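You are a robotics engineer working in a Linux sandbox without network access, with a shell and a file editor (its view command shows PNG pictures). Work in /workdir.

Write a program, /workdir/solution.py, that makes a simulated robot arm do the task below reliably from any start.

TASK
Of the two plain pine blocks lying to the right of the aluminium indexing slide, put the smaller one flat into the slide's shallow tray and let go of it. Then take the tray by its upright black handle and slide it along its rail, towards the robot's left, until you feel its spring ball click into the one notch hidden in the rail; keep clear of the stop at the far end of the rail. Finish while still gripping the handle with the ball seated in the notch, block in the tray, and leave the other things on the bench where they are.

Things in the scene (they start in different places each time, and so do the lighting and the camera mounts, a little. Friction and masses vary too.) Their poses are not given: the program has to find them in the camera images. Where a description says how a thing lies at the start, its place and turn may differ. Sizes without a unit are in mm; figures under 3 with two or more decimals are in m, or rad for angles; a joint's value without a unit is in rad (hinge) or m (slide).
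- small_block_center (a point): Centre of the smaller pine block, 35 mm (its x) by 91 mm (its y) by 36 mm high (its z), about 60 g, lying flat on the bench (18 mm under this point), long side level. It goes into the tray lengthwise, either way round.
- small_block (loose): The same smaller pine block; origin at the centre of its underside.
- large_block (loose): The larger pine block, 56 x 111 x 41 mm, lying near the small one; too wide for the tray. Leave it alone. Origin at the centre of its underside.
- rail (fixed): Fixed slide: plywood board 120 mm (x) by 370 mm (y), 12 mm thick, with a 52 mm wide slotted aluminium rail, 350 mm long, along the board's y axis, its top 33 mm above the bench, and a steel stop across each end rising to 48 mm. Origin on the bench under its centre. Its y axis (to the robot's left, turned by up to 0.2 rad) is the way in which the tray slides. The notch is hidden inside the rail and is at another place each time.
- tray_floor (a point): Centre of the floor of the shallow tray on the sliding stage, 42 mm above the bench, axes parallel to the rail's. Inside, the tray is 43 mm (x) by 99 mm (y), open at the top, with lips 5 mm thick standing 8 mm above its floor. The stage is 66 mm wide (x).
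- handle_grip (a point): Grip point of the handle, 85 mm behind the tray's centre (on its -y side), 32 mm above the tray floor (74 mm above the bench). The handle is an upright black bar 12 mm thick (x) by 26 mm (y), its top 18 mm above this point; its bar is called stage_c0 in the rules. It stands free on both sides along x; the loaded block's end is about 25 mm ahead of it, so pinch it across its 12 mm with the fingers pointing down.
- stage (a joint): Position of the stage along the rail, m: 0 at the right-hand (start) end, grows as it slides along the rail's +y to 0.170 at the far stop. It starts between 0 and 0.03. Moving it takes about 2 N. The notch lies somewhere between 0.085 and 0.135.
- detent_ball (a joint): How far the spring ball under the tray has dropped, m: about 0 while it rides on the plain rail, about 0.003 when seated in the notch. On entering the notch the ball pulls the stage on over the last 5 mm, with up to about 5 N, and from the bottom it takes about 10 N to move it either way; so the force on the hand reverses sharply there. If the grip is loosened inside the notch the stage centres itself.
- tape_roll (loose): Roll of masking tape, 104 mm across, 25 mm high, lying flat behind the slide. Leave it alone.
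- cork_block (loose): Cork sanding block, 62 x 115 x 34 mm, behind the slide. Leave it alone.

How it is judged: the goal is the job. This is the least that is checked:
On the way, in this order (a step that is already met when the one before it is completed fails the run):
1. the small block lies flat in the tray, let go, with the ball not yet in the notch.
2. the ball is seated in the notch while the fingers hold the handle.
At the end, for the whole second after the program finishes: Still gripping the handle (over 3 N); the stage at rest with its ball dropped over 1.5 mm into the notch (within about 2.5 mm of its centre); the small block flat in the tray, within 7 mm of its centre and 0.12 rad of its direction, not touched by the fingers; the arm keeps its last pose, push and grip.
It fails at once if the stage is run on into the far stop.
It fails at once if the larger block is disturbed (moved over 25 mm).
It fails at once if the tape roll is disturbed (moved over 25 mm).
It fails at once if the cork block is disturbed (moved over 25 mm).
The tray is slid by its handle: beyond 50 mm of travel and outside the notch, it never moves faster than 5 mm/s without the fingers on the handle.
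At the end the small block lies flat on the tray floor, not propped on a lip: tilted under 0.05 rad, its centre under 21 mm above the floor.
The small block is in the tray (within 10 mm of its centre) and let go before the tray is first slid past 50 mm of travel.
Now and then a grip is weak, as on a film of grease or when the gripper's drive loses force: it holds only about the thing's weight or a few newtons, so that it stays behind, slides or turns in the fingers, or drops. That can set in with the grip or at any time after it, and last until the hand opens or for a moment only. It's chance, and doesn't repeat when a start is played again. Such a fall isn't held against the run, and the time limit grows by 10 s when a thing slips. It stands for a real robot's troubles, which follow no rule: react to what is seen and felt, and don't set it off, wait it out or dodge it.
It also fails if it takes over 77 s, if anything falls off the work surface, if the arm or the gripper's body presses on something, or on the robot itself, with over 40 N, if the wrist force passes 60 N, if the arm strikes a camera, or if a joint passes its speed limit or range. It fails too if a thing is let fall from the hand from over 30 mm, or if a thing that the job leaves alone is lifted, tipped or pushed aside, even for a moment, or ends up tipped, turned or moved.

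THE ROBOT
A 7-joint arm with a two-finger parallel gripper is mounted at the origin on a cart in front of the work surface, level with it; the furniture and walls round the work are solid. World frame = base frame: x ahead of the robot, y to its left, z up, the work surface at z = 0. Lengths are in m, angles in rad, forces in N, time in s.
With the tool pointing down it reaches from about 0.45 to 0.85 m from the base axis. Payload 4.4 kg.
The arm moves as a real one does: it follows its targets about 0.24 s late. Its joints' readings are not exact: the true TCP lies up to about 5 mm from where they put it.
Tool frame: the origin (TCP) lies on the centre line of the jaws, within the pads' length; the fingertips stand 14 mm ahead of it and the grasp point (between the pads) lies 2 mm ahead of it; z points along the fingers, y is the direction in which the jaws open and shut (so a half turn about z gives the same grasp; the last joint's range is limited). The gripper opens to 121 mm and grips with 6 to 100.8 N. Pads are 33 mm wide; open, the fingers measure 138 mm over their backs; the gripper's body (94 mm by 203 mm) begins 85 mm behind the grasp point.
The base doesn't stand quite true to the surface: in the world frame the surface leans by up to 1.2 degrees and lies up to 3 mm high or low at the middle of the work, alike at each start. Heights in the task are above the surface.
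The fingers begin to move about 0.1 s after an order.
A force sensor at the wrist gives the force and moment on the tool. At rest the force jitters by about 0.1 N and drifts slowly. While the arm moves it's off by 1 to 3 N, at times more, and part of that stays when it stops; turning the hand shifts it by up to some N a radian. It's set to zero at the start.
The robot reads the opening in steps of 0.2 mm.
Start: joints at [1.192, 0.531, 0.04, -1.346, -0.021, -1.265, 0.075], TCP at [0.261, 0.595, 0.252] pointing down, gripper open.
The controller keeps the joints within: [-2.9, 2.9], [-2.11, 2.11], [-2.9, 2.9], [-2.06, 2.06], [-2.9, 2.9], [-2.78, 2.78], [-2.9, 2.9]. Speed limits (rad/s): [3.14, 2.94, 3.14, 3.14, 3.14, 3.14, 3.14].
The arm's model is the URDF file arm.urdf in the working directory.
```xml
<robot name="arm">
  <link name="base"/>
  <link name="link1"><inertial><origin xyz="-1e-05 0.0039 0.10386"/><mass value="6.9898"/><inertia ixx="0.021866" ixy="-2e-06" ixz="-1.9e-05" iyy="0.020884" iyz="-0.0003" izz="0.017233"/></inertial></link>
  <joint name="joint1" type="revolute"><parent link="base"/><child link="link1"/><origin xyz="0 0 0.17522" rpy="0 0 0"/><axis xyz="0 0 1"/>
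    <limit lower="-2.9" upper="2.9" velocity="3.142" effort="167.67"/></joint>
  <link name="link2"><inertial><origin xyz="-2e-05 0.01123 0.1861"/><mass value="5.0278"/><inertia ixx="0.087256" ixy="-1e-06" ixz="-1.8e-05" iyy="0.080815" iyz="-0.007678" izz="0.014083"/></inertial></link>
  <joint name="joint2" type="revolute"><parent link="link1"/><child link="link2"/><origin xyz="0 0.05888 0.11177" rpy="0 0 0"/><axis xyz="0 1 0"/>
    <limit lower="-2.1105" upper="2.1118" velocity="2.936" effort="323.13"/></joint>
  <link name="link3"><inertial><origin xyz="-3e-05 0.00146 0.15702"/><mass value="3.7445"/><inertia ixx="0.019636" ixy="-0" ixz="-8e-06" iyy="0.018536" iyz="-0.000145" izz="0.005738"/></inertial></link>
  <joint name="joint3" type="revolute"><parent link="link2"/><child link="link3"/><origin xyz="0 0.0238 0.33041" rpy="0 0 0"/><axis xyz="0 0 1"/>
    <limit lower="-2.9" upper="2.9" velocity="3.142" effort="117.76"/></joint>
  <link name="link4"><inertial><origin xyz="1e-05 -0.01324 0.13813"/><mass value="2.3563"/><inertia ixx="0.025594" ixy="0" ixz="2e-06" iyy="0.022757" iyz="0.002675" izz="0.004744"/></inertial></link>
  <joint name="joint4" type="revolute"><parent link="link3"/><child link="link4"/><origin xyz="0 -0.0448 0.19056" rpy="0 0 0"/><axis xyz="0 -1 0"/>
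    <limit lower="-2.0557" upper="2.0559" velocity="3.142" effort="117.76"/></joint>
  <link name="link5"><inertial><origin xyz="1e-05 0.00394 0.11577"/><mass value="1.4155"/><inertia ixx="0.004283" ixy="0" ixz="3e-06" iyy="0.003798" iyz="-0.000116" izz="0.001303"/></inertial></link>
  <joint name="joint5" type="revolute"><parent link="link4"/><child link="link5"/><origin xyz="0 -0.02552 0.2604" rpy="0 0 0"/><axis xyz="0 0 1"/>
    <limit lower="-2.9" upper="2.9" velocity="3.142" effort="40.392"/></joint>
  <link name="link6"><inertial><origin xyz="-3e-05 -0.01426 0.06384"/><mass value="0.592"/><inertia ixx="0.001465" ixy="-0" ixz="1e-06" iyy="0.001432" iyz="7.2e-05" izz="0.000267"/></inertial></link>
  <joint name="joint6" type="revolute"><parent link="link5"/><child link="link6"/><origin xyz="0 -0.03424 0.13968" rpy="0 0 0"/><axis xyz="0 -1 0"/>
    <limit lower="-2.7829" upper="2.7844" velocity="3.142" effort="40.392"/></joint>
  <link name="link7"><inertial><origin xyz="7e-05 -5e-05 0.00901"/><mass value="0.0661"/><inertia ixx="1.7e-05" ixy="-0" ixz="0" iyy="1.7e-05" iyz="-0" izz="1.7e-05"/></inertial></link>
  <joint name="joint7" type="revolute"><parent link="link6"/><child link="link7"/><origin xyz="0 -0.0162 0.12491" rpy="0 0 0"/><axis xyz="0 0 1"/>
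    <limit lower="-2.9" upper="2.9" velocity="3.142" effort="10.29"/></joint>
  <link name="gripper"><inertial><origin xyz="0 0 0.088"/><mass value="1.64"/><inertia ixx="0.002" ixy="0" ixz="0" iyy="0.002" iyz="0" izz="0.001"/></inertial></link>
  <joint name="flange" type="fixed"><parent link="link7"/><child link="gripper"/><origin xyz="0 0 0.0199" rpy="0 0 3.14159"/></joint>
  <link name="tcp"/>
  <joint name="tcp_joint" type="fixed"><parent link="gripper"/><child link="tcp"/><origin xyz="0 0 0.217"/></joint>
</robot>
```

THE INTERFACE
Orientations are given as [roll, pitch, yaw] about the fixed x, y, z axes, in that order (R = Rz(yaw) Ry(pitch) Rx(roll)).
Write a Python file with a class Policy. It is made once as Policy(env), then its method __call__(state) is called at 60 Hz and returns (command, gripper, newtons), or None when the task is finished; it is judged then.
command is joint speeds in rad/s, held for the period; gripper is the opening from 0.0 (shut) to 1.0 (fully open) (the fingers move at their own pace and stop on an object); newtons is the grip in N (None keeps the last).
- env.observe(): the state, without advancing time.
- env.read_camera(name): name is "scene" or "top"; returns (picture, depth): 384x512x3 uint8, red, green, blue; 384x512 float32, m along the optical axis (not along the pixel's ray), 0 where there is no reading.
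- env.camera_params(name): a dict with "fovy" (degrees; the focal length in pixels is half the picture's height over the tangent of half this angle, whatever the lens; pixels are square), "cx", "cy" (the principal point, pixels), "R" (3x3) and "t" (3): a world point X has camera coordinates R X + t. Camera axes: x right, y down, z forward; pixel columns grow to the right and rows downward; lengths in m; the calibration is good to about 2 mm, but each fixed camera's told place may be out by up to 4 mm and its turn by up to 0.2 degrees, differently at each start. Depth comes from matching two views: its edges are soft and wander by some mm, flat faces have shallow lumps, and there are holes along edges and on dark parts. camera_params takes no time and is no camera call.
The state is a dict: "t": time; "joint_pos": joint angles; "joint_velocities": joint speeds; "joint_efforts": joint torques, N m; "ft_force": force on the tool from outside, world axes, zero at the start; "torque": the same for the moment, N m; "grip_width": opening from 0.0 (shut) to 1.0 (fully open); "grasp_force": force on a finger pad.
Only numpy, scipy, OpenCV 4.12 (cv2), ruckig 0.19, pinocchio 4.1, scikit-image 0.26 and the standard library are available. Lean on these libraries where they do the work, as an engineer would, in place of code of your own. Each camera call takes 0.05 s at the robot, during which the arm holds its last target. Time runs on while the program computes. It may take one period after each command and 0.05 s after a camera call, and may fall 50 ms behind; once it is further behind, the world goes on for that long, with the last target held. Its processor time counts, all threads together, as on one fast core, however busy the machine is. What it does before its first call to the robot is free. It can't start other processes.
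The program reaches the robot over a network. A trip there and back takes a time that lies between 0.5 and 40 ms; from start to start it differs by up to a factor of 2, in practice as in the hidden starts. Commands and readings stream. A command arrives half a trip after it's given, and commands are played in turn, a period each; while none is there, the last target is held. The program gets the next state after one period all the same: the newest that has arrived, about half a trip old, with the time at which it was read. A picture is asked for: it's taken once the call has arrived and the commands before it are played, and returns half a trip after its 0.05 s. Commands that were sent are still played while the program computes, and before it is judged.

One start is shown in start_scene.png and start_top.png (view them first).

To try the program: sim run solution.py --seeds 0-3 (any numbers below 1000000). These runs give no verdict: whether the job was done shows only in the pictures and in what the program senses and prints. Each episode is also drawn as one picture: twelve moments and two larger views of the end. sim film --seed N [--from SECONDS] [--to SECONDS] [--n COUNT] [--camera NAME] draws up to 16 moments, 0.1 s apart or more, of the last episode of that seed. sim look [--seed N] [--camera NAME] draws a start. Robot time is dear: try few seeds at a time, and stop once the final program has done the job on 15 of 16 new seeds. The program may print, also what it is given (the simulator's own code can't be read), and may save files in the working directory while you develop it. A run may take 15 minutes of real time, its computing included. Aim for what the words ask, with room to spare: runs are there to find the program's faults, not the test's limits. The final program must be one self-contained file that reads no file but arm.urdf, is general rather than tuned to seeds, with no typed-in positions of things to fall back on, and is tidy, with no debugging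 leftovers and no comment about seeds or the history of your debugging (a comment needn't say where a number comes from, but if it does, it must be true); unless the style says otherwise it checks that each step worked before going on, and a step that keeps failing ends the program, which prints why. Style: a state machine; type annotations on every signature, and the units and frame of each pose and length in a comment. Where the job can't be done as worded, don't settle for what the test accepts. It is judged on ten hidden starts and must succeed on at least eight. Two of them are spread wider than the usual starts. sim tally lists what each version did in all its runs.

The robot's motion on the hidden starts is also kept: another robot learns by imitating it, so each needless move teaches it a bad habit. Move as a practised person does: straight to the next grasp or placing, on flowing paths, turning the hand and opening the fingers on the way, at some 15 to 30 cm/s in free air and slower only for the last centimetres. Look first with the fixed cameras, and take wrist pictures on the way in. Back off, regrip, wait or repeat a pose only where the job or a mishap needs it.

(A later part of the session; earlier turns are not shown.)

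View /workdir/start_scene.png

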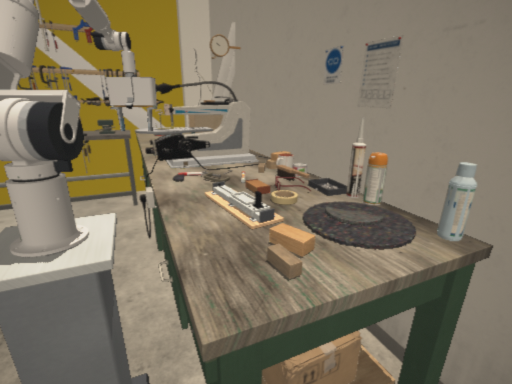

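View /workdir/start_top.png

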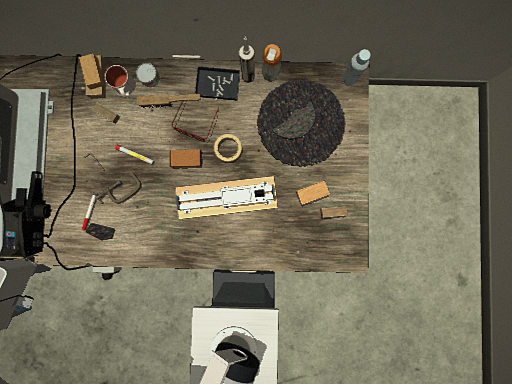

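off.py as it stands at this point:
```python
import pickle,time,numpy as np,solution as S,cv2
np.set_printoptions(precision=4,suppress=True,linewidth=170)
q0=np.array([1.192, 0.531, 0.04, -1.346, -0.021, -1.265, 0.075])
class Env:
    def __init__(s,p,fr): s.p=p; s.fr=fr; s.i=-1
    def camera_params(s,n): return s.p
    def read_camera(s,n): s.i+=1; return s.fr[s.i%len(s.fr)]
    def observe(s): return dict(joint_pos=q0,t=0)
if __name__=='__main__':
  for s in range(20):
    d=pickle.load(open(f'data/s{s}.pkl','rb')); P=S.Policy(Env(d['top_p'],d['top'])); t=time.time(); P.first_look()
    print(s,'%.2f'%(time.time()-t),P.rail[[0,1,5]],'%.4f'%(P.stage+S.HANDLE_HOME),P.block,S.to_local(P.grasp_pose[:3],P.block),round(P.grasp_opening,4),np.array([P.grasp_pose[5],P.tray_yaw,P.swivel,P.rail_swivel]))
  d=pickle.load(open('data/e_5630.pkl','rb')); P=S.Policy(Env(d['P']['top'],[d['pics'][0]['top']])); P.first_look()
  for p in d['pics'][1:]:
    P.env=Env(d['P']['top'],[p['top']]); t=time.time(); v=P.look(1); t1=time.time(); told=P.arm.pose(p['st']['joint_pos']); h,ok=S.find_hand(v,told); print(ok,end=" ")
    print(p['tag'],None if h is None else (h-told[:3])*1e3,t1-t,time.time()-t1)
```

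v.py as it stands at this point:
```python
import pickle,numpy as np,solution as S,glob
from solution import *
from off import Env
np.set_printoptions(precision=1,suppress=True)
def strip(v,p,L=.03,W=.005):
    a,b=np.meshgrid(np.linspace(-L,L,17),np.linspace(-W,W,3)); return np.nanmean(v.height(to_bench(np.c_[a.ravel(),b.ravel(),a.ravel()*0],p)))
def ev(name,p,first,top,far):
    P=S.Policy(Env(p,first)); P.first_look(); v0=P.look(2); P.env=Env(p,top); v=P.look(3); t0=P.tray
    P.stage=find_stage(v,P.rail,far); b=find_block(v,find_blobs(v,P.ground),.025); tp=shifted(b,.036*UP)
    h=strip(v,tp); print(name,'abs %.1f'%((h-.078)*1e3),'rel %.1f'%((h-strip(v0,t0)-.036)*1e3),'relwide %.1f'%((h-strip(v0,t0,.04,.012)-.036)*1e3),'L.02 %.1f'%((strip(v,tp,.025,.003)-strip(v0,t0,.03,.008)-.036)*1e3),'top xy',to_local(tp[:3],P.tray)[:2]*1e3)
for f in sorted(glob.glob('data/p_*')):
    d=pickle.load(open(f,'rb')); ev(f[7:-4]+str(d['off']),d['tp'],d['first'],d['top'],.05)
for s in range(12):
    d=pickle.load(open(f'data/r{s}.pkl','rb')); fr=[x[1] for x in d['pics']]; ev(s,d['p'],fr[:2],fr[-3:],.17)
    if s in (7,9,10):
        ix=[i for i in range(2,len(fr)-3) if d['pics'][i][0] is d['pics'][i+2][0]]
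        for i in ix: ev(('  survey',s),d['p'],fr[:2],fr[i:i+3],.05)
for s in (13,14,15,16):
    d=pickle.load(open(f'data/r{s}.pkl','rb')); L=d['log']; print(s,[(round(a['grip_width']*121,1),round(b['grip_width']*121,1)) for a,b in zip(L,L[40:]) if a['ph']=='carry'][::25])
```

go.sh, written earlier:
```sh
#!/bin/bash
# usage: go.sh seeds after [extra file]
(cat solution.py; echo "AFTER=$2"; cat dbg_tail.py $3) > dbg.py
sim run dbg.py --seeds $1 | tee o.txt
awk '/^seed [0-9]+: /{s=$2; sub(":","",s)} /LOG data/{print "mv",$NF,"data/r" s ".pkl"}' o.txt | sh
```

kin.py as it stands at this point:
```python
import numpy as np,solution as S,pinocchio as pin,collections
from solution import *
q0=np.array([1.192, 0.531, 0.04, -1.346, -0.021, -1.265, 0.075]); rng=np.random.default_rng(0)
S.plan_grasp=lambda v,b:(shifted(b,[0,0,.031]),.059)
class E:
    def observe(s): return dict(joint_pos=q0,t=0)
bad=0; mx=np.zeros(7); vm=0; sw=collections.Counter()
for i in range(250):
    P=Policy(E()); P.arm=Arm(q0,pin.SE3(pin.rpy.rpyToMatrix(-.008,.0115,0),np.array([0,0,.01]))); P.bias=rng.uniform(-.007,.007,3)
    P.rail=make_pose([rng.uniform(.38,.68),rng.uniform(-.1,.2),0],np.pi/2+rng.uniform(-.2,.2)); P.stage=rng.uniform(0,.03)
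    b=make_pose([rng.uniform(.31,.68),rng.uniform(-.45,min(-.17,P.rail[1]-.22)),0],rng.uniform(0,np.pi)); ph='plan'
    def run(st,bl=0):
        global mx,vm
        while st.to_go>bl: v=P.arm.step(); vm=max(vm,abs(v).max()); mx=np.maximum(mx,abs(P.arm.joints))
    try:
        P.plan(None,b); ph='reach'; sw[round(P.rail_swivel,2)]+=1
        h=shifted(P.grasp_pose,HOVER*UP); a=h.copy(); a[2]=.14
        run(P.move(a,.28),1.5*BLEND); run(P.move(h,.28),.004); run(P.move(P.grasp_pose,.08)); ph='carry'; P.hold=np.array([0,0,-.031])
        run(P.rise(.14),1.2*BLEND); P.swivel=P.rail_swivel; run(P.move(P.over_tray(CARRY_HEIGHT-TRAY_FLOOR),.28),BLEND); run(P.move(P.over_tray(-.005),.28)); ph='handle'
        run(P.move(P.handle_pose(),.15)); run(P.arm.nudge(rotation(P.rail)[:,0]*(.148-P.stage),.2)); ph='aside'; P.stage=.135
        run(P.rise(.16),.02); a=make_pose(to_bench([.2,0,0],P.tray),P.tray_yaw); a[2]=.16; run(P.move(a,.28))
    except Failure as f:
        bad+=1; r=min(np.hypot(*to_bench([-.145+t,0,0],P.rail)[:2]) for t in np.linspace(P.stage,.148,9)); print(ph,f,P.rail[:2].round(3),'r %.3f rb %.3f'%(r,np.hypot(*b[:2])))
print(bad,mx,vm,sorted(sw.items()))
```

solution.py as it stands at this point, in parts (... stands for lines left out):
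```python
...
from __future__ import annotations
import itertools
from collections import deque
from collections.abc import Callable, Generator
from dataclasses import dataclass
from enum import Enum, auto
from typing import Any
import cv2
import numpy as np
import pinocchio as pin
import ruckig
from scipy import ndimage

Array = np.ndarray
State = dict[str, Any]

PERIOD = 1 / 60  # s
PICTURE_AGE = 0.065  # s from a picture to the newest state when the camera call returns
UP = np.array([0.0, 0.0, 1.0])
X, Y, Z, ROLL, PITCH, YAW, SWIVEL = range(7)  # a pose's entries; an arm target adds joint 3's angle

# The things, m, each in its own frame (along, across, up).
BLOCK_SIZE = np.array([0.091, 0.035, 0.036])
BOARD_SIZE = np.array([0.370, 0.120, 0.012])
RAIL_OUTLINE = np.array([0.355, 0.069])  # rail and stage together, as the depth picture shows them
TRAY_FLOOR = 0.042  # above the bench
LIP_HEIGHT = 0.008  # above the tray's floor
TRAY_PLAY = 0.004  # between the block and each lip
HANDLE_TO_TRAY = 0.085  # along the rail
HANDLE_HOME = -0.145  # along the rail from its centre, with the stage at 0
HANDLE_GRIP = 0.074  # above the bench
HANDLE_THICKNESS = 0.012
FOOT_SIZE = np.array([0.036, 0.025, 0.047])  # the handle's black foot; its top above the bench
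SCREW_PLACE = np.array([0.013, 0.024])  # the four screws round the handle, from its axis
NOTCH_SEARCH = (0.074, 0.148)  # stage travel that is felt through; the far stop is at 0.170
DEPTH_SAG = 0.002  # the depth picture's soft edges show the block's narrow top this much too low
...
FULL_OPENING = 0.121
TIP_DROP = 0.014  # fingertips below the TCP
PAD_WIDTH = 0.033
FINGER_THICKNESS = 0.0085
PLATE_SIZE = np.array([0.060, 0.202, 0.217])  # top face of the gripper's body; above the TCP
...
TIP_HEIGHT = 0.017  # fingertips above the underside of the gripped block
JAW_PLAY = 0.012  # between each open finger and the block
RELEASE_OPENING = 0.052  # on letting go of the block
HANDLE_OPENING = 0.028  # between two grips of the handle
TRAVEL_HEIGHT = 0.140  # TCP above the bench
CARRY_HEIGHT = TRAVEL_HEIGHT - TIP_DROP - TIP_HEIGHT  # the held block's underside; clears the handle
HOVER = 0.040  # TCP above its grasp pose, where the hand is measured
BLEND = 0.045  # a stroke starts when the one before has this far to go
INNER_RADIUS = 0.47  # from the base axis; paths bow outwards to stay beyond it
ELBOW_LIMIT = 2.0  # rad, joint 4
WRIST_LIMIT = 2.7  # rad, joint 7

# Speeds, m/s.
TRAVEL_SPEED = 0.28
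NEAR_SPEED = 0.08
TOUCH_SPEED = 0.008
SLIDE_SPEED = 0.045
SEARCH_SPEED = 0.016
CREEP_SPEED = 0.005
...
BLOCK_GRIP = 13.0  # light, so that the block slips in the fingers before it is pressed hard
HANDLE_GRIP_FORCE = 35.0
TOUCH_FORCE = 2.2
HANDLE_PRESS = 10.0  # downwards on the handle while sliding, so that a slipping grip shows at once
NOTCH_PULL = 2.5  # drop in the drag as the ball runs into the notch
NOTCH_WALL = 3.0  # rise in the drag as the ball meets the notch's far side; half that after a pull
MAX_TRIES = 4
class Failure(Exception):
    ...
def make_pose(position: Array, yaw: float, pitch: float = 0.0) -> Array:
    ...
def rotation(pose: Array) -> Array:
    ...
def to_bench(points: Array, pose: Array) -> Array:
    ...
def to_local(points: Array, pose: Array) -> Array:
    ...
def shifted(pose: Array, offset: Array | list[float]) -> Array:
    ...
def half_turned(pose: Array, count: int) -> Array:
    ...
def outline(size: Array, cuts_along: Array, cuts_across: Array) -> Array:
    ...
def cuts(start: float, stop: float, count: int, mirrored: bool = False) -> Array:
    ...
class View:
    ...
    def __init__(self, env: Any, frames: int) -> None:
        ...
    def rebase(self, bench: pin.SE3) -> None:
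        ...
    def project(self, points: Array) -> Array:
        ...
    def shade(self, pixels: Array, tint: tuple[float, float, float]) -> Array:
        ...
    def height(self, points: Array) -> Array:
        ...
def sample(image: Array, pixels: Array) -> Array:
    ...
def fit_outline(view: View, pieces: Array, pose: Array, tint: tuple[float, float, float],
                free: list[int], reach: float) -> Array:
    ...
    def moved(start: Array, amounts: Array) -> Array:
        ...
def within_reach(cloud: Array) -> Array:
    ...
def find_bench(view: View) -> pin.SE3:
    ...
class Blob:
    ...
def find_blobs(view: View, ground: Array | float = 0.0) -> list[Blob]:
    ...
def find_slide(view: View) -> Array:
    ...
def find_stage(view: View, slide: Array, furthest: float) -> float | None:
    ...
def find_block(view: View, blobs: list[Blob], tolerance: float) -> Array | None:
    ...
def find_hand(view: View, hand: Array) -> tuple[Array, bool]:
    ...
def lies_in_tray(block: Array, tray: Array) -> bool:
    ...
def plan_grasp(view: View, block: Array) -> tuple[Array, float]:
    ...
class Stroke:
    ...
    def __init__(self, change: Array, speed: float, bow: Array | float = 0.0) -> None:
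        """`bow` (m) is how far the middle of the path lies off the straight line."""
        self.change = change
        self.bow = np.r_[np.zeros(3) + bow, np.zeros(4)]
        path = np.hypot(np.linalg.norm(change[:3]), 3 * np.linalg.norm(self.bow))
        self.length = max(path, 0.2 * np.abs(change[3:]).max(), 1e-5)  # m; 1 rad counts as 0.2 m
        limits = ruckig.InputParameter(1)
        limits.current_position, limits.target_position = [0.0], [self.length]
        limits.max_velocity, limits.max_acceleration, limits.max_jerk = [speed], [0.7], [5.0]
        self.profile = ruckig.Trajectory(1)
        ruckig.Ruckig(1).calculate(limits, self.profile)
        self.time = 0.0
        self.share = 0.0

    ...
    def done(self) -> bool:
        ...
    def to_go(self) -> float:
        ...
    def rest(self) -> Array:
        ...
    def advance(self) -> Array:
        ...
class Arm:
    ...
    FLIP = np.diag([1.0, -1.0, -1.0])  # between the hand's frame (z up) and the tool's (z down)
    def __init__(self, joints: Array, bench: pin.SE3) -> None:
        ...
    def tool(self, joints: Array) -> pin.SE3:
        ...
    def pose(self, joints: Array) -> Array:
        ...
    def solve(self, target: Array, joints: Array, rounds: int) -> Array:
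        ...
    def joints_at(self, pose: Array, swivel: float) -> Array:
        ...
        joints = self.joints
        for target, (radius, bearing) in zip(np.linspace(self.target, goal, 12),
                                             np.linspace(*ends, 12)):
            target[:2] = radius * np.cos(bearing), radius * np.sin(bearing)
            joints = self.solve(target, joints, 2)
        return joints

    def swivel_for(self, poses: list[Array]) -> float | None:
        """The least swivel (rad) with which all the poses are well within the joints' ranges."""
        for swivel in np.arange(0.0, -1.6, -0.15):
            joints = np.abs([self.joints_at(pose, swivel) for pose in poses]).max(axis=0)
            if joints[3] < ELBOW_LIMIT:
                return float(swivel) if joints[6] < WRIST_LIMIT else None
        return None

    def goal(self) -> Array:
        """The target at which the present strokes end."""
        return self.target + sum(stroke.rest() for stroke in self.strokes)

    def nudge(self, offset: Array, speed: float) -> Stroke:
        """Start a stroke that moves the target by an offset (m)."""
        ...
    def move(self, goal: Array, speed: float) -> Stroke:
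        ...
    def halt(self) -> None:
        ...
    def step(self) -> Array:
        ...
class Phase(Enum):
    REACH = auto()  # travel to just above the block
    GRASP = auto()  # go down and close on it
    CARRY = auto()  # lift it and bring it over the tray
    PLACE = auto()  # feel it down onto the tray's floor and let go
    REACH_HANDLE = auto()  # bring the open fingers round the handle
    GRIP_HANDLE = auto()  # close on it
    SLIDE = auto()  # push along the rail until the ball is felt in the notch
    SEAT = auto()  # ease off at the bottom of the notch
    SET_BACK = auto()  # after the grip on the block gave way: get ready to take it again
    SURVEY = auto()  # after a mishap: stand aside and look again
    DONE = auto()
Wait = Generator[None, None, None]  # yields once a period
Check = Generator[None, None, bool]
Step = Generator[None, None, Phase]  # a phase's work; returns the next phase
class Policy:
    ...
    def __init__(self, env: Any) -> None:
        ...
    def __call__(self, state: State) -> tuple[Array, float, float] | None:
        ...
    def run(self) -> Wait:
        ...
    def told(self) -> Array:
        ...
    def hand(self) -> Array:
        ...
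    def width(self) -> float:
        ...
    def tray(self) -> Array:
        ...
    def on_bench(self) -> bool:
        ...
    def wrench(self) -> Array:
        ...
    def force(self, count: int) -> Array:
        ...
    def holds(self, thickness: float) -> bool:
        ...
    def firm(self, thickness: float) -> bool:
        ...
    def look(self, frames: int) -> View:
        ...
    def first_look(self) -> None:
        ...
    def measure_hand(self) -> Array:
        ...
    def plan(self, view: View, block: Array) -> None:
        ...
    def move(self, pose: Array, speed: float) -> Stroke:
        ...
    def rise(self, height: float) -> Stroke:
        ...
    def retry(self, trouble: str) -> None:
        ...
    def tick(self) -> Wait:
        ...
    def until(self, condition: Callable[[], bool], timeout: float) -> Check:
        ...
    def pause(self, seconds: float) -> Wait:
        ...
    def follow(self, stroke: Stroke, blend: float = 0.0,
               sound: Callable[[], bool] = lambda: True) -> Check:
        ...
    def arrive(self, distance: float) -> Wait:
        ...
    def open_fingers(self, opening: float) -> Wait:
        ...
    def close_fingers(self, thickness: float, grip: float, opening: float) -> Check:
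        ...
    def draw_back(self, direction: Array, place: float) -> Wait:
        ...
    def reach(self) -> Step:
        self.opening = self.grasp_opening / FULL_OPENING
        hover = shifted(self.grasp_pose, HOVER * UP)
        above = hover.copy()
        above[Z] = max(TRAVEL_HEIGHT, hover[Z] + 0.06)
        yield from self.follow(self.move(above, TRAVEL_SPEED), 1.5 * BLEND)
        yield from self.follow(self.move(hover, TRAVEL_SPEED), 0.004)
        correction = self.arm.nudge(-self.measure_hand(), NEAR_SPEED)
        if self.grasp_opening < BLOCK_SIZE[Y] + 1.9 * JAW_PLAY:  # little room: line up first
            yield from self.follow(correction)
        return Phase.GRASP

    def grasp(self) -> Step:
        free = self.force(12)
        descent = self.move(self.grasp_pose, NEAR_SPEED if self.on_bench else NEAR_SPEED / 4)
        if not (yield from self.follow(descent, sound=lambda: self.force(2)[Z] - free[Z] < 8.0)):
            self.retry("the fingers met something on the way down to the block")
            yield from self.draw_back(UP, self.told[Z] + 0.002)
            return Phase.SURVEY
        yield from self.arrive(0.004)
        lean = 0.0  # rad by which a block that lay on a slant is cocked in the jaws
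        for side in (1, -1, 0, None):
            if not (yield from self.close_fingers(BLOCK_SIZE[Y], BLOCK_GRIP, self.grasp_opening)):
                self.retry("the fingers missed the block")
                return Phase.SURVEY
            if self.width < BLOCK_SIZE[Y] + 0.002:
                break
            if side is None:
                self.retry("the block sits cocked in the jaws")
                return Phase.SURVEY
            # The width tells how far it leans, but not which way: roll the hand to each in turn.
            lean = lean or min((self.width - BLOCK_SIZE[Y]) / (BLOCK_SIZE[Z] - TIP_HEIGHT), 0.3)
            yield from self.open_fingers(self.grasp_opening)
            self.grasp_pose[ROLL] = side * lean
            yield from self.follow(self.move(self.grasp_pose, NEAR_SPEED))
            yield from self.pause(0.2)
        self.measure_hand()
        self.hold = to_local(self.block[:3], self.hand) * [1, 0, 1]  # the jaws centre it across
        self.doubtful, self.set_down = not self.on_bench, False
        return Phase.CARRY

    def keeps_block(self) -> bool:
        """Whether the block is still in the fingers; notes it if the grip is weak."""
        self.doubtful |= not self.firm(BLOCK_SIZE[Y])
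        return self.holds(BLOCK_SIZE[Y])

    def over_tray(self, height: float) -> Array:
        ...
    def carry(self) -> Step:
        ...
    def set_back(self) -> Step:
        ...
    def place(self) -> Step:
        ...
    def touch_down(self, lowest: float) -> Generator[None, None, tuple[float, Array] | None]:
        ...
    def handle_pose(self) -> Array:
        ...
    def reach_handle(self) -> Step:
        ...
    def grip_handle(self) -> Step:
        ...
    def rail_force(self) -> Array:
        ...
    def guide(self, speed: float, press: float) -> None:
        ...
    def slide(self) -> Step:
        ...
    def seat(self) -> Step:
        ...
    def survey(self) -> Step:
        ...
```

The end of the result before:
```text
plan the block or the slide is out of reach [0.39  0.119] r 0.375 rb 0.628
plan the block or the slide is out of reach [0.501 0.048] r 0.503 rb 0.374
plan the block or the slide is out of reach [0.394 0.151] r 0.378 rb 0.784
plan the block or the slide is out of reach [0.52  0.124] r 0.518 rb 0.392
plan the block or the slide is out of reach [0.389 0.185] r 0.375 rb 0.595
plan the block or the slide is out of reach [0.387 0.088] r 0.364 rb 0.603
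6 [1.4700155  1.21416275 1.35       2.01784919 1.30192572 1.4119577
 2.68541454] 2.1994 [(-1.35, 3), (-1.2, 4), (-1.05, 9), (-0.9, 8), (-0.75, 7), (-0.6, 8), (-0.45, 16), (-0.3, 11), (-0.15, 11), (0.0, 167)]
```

```bash
cd /workdir; cat > ed.py <<'E'
s=open('solution.py').read()
def rep(a,b):
    global s
    assert s.count(a)==1,(s.count(a),a); s=s.replace(a,b)
def between(a,b,new):
    global s
    i=s.index(a); j=s.index(b,i) if b else len(s); s=s[:i]+new+s[j:]
between("    def swivel_for","    def goal(self)",'''    def swivel_for(self, poses: list[Array]) -> float | None:
        """The least swivel (rad) with which all the poses are within the joints' ranges."""
        for limit, swivel in itertools.product(ELBOW_LIMITS, np.arange(0.0, -1.6, -0.15)):
            joints = np.abs([self.joints_at(pose, swivel) for pose in poses]).max(axis=0)
            if joints[3] < limit:
                return float(swivel) if joints[6] < WRIST_LIMIT else None
        return None

''')
rep("ELBOW_LIMIT = 2.0  # rad, joint 4","ELBOW_LIMITS = (2.0, 2.035)  # rad, joint 4: as a rule, and at a pinch")
rep("0.2 * np.abs(change[3:]).max(), 1e-5)  # m; 1 rad counts as 0.2 m","np.abs(change[3:]).max() / 4, 1e-5)  # m; 1 rad counts as 0.25 m")
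open('solution.py','w').write(s)
E
python3 ed.py; sed -i 's/vm=max(vm,abs(v).max())/vm=np.maximum(vm,abs(v))/' kin.py; OMP_NUM_THREADS=1 python3 kin.py
cat > inj_cock.py <<'E'
_Q=Policy
class Policy(_Q):
    n=0
    def place(s):
        s.n+=1
        if s.n==1:
            off={42:(0,-7),45:(0,-7),43:(-8,0)}[int(round(s.rail[0]*100))]; print('INJECT',off)
            s.arm.nudge(rotation(s.rail)@np.r_[off,0]*1e-3,.08); s.doubtful=True
        r=yield from super().place()
        if s.n==1 and off[1]: s.set_down=False
        return r
    def close_fingers(s,*a):
        r=yield from super().close_fingers(*a); print('w=%.1f'%(s.width*1e3),end=' '); return r
E
(./go.sh 14-14 1 inj_cock.py; ./go.sh 16-17 1 inj_cock.py)
```

```text
plan the block or the slide is out of reach [0.501 0.048] r 0.503 rb 0.374
plan the block or the slide is out of reach [0.387 0.088] r 0.364 rb 0.603
2 [1.4700155  1.21416275 1.35       2.03526667 1.30192572 1.4119577
 2.68541454] [1.30291097 0.69102469 1.12462644 0.82344652 0.97932049 0.57538925
 2.1994    ] [(-1.35, 3), (-1.2, 6), (-1.05, 10), (-0.9, 8), (-0.75, 7), (-0.6, 8), (-0.45, 16), (-0.3, 11), (-0.15, 11), (0.0, 168)]
seed 14: ran (18.89 s, 0.07 s of it while the program computed)
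  peaks (forces smoothed over 0.04 s; joint_speed as a share of its limit): {'wrist_N': 16.64, 'joint_speed': 0.32}
  printed:
    [0.0 reach] bias [1.56 5.63 0.27] 
    [4.0 grasp] w=34.9 bias [1.21 6.62 2.59] 
    [5.3 carry] [7.4 place] INJECT (0, -7)
    bias [-0.6   5.99  0.1 ] 
    hold [ -0.56  -0.   -34.34] touch ('7.9', array([ -0.63, -12.57]))
    9.0 s: the block wasn't felt to seat in the tray; recovering.
    [9.0 survey] [10.8 reach] bias [-0.45  4.6   0.62] 
    [12.3 grasp] w=38.3 w=40.5 Giving up: the next move is beyond the range of a joint.
    LOG data/r_1799215025_2281.pkl
seed 14 drawn, picture: /workdir/pics/film_39_14.png
1 run
seed 16: ran (19.35 s, 0.06 s of it while the program computed)
  peaks (forces smoothed over 0.04 s; joint_speed as a share of its limit): {'wrist_N': 15.74, 'joint_speed': 0.27}
  printed:
    [0.0 reach] bias [ 0.83 -1.13 -0.02] 
    [4.1 grasp] w=34.9 bias [ 0.55 -0.75  3.69] 
    [5.4 carry] [7.9 place] INJECT (0, -7)
    bias [-1.31 -0.62  0.97] 
    hold [ -0.12  -0.   -35.78] touch ('8.7', array([  8.87, -18.77]))
    9.4 s: the block wasn't felt to seat in the tray; recovering.
    [9.4 survey] [11.2 reach] bias [-1.38 -1.55  2.33] 
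    [12.7 grasp] w=38.7 w=41.6 Giving up: the next move is beyond the range of a joint.
    LOG data/r_1799215052_2308.pkl
seed 17: ran (31.51 s, 0.17 s of it while the program computed)
  peaks (forces smoothed over 0.04 s; joint_speed as a share of its limit): {'wrist_N': 20.92, 'joint_speed': 0.32}
  printed:
    [0.0 reach] bias [-0.89  4.08  0.45] 
    [4.4 grasp] w=34.9 bias [-0.9   4.08  3.51] 
    [5.7 carry] [7.8 place] INJECT (-8, 0)
    bias [-1.38  3.63  4.15] 
    hold [ -0.41  -0.   -35.14] touch ('7.6', array([-30.82,  16.74]))
    9.4 s: the block wasn't felt to seat in the tray; recovering.
    [9.4 survey] [11.2 reach] bias [-1.91  2.62  1.17] 
    [12.7 grasp] w=34.9 bias [-1.41  3.18  4.13] 
    [15.2 carry] [16.2 place] bias [-1.41  3.17  3.62] 
    hold [ -0.07  -0.   -34.64] touch ('3.5', array([-35.42,  30.02]))
    18.3 s: the block wasn't felt to seat in the tray; recovering.
    [18.3 survey] [21.6 reach_handle] [22.5 grip_handle] w=11.8 [22.9 slide] [26.5 seat] Done: the block is in the tray and the ball is in the notch at 0.105 m.
    t=27.4 end force [-1.26 -3.66 -1.88] gf 35.1
    AFTER stage 0.1042 vs 0.1046 (array([ 5.82, -0.95, -0.37]), array([ 0.  , -0.11]), True)
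    LOG data/r_1799215066_2307.pkl
seed 16 drawn, picture: /workdir/pics/film_41_16.png
seed 17 drawn, picture: /workdir/pics/film_41_17.png
2 run
```

```bash
cd /workdir; cat > v.py <<'E'
import pickle,numpy as np,solution as S
from off import Env
for s in list(range(12))+[13,14,15,16,17]:
    d=pickle.load(open(f'data/r{s}.pkl','rb')); P=S.Policy(Env(d['p'],[x[1] for x in d['pics'][:2]])); P.first_look(); o=[]
    for st,fr in d['pics'][2:4]:
        P.env=Env(d['p'],[fr]); v=P.look(1); told=P.arm.pose(st['joint_pos']); h,ok=S.find_hand(v,told); o+=[(h-told[:3])*1e3]
    st=d['pics'][2][0]; vel=(P.arm.pose(st['joint_pos']+st['joint_velocities']*.01)-P.arm.pose(st['joint_pos']))[:3]*1e5
    t=np.array([x['t'] for x in d['log']]); gap=t[t>st['t']+1e-6][0]-st['t']
    print(s,'gap %.3f'%gap,'dt %.3f'%((o[0]-o[1])@vel/(vel@vel)),vel.round())
E
python3 v.py
```

```text
0 gap 0.083 dt 0.018 [  23.  -29. -140.]
1 gap 0.100 dt 0.031 [  16.  -32. -142.]
2 gap 0.083 dt 0.007 [   7.  -25. -144.]
3 gap 0.100 dt 0.022 [   0.  -30. -146.]
4 gap 0.100 dt 0.040 [ -23.  -74. -154.]
5 gap 0.092 dt 0.020 [  21.  -51. -160.]
6 gap 0.092 dt 0.028 [  17.  -47. -161.]
7 gap 0.100 dt 0.039 [ -10.  -64. -155.]
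8 gap 0.100 dt 0.033 [   9.  -49. -157.]
9 gap 0.092 dt 0.039 [  14.  -57. -163.]
10 gap 0.100 dt 0.023 [  10.  -56. -159.]
11 gap 0.100 dt 0.029 [   6.  -62. -156.]
13 gap 0.092 dt 0.017 [  10.  -58. -157.]
14 gap 0.100 dt 0.031 [  18.  -62. -157.]
15 gap 0.100 dt 0.019 [ -21.  -65. -158.]
16 gap 0.083 dt 0.024 [   1.  -57. -159.]
17 gap 0.083 dt 0.017 [   6.  -58. -154.]
```

```bash
cd /workdir; cat > ed.py <<'E'
s=open('solution.py').read()
def rep(a,b):
    global s
    assert s.count(a)==1,(s.count(a),a); s=s.replace(a,b)
def between(a,b,new):
    global s
    i=s.index(a); j=s.index(b,i) if b else len(s); s=s[:i]+new+s[j:]
rep("PICTURE_AGE = 0.065","PICTURE_AGE = 0.05")
between("        lean = 0.0  # rad by","        self.measure_hand()\n        self.hold",'''        if not (yield from self.grip_squarely()):
            self.retry("the fingers didn't close squarely on the block")
            return Phase.SURVEY
''')
rep('''    def keeps_block(self)''','''    def grip_squarely(self) -> Check:
        """Close on the block; returns whether its sides lie flat on the pads.

        A block that lies on a slant ends up cocked in the jaws. Their width tells how far, but not
        which way, so the hand is then rolled to either side in turn.
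        """
        rolls = None  # rad, still to be tried
        while (yield from self.close_fingers(BLOCK_SIZE[Y], BLOCK_GRIP, self.grasp_opening)):
            excess = self.width - BLOCK_SIZE[Y]
            if excess < 0.002:
                return True
            if rolls is None:
                rolls = list(min(excess / (BLOCK_SIZE[Z] - TIP_HEIGHT), 0.3) * np.array([0, -1, 1]))
            swivel = None
            while rolls and swivel is None:
                self.grasp_pose[ROLL] = rolls.pop()
                swivel = self.arm.swivel_for([self.grasp_pose])
            if swivel is None:
                break
            self.swivel = min(self.swivel, swivel)
            yield from self.open_fingers(self.grasp_opening)
            yield from self.follow(self.move(self.grasp_pose, NEAR_SPEED))
            yield from self.pause(0.2)
        return False

    def keeps_block(self)''')
open('solution.py','w').write(s)
E
python3 ed.py; cat > v.py <<'E'
import solution as S,numpy as np,pinocchio as pin
q0=np.array([1.192, 0.531, 0.04, -1.346, -0.021, -1.265, 0.075]); a=S.Arm(q0,pin.SE3.Identity())
for x in (.42,.445,.5): print(x,[a.swivel_for([np.array([x,.03,.075,r,0,1.6])]) for r in (-.19,0,.19)])
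E
python3 v.py; ./go.sh 14-14 1 inj_cock.py; ./go.sh 16-16 1 inj_cock.py
```

```text
0.42 [None, -0.75, 0.0]
0.445 [-1.2, -0.44999999999999996, 0.0]
0.5 [-0.6, 0.0, 0.0]
seed 14: ran (45.94 s, 0.25 s of it while the program computed)
  peaks (forces smoothed over 0.04 s; joint_speed as a share of its limit): {'wrist_N': 19.84, 'joint_speed': 0.34}
  printed:
    [0.0 reach] bias [1.38 6.79 2.54] 
    [4.0 grasp] w=34.9 bias [1.38 6.79 2.52] 
    [5.3 carry] [7.4 place] INJECT (0, -7)
    bias [-0.4   5.69  1.45] 
    hold [ -0.09   0.   -32.01] touch ('8.0', array([  1.98, -11.29]))
    9.0 s: the block wasn't felt to seat in the tray; recovering.
    [9.0 survey] [10.8 reach] bias [-0.4   5.69  1.75] 
    [12.3 grasp] w=38.7 w=41.5 w=38.6 18.1 s: the fingers didn't close squarely on the block; recovering.
    [18.1 survey] [20.1 reach] bias [-0.4   5.69  1.91] 
    [21.7 grasp] w=37.8 w=38.7 w=36.3 bias [-0.32  5.23  1.7 ] 
    [28.2 carry] [29.6 place] bias [-0.36  5.69  1.68] 
    hold [  0.43   0.   -30.75] touch ('10.5', array([ 3.23, 26.96]))
    30.9 s: the block wasn't felt to seat in the tray; recovering.
    [30.9 survey] [34.1 reach_handle] [35.1 grip_handle] w=11.8 [35.6 slide] [40.8 seat] Done: the block is in the tray and the ball is in the notch at 0.123 m.
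    t=41.8 end force [-0.25 -4.25 -1.74] gf 35.0
    AFTER stage 0.1230 vs 0.1232 (array([2.32, 1.34, 2.59]), array([ 0.  , -0.08]), True)
    LOG data/r_1799215158_2397.pkl
seed 14 drawn, picture: /workdir/pics/film_42_14.png
1 run
seed 16: ran (36.56 s, 0.13 s of it while the program computed)
  peaks (forces smoothed over 0.04 s; joint_speed as a share of its limit): {'wrist_N': 20.15, 'joint_speed': 0.34}
  printed:
    [0.0 reach] bias [ 0.54 -0.75  3.12] 
    [4.1 grasp] w=34.9 bias [ 0.54 -0.75  2.79] 
    [5.4 carry] [8.0 place] INJECT (0, -7)
    bias [-0.85 -0.65  2.66] 
    hold [ -0.14   0.   -31.71] touch ('8.8', array([ 10.2 , -18.48]))
    9.4 s: the block wasn't felt to seat in the tray; recovering.
    [9.4 survey] [11.2 reach] bias [-0.86 -0.66  3.76] 
    [12.7 grasp] w=39.0 w=42.4 w=35.4 bias [-0.83 -1.59  3.32] 
    [20.2 carry] [21.7 place] bias [-0.8  -1.13  3.14] 
    hold [-11.21   0.   -30.16] touch ('-0.9', array([-3.94,  9.71]))
    24.3 s: the block wasn't felt to seat in the tray; recovering.
    [24.3 survey] [27.5 reach_handle] [28.5 grip_handle] w=11.8 [28.9 slide] [31.6 seat] Done: the block is in the tray and the ball is in the notch at 0.085 m.
    t=32.5 end force [-0.34 -4.35 -2.09] gf 35.1
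    AFTER stage 0.0851 vs 0.0854 (array([ 0.2 , -1.15,  1.74]), array([ 0., -0.]), True)
    LOG data/r_1799215207_2423.pkl
seed 16 drawn, picture: /workdir/pics/film_43_16.png
1 run
```

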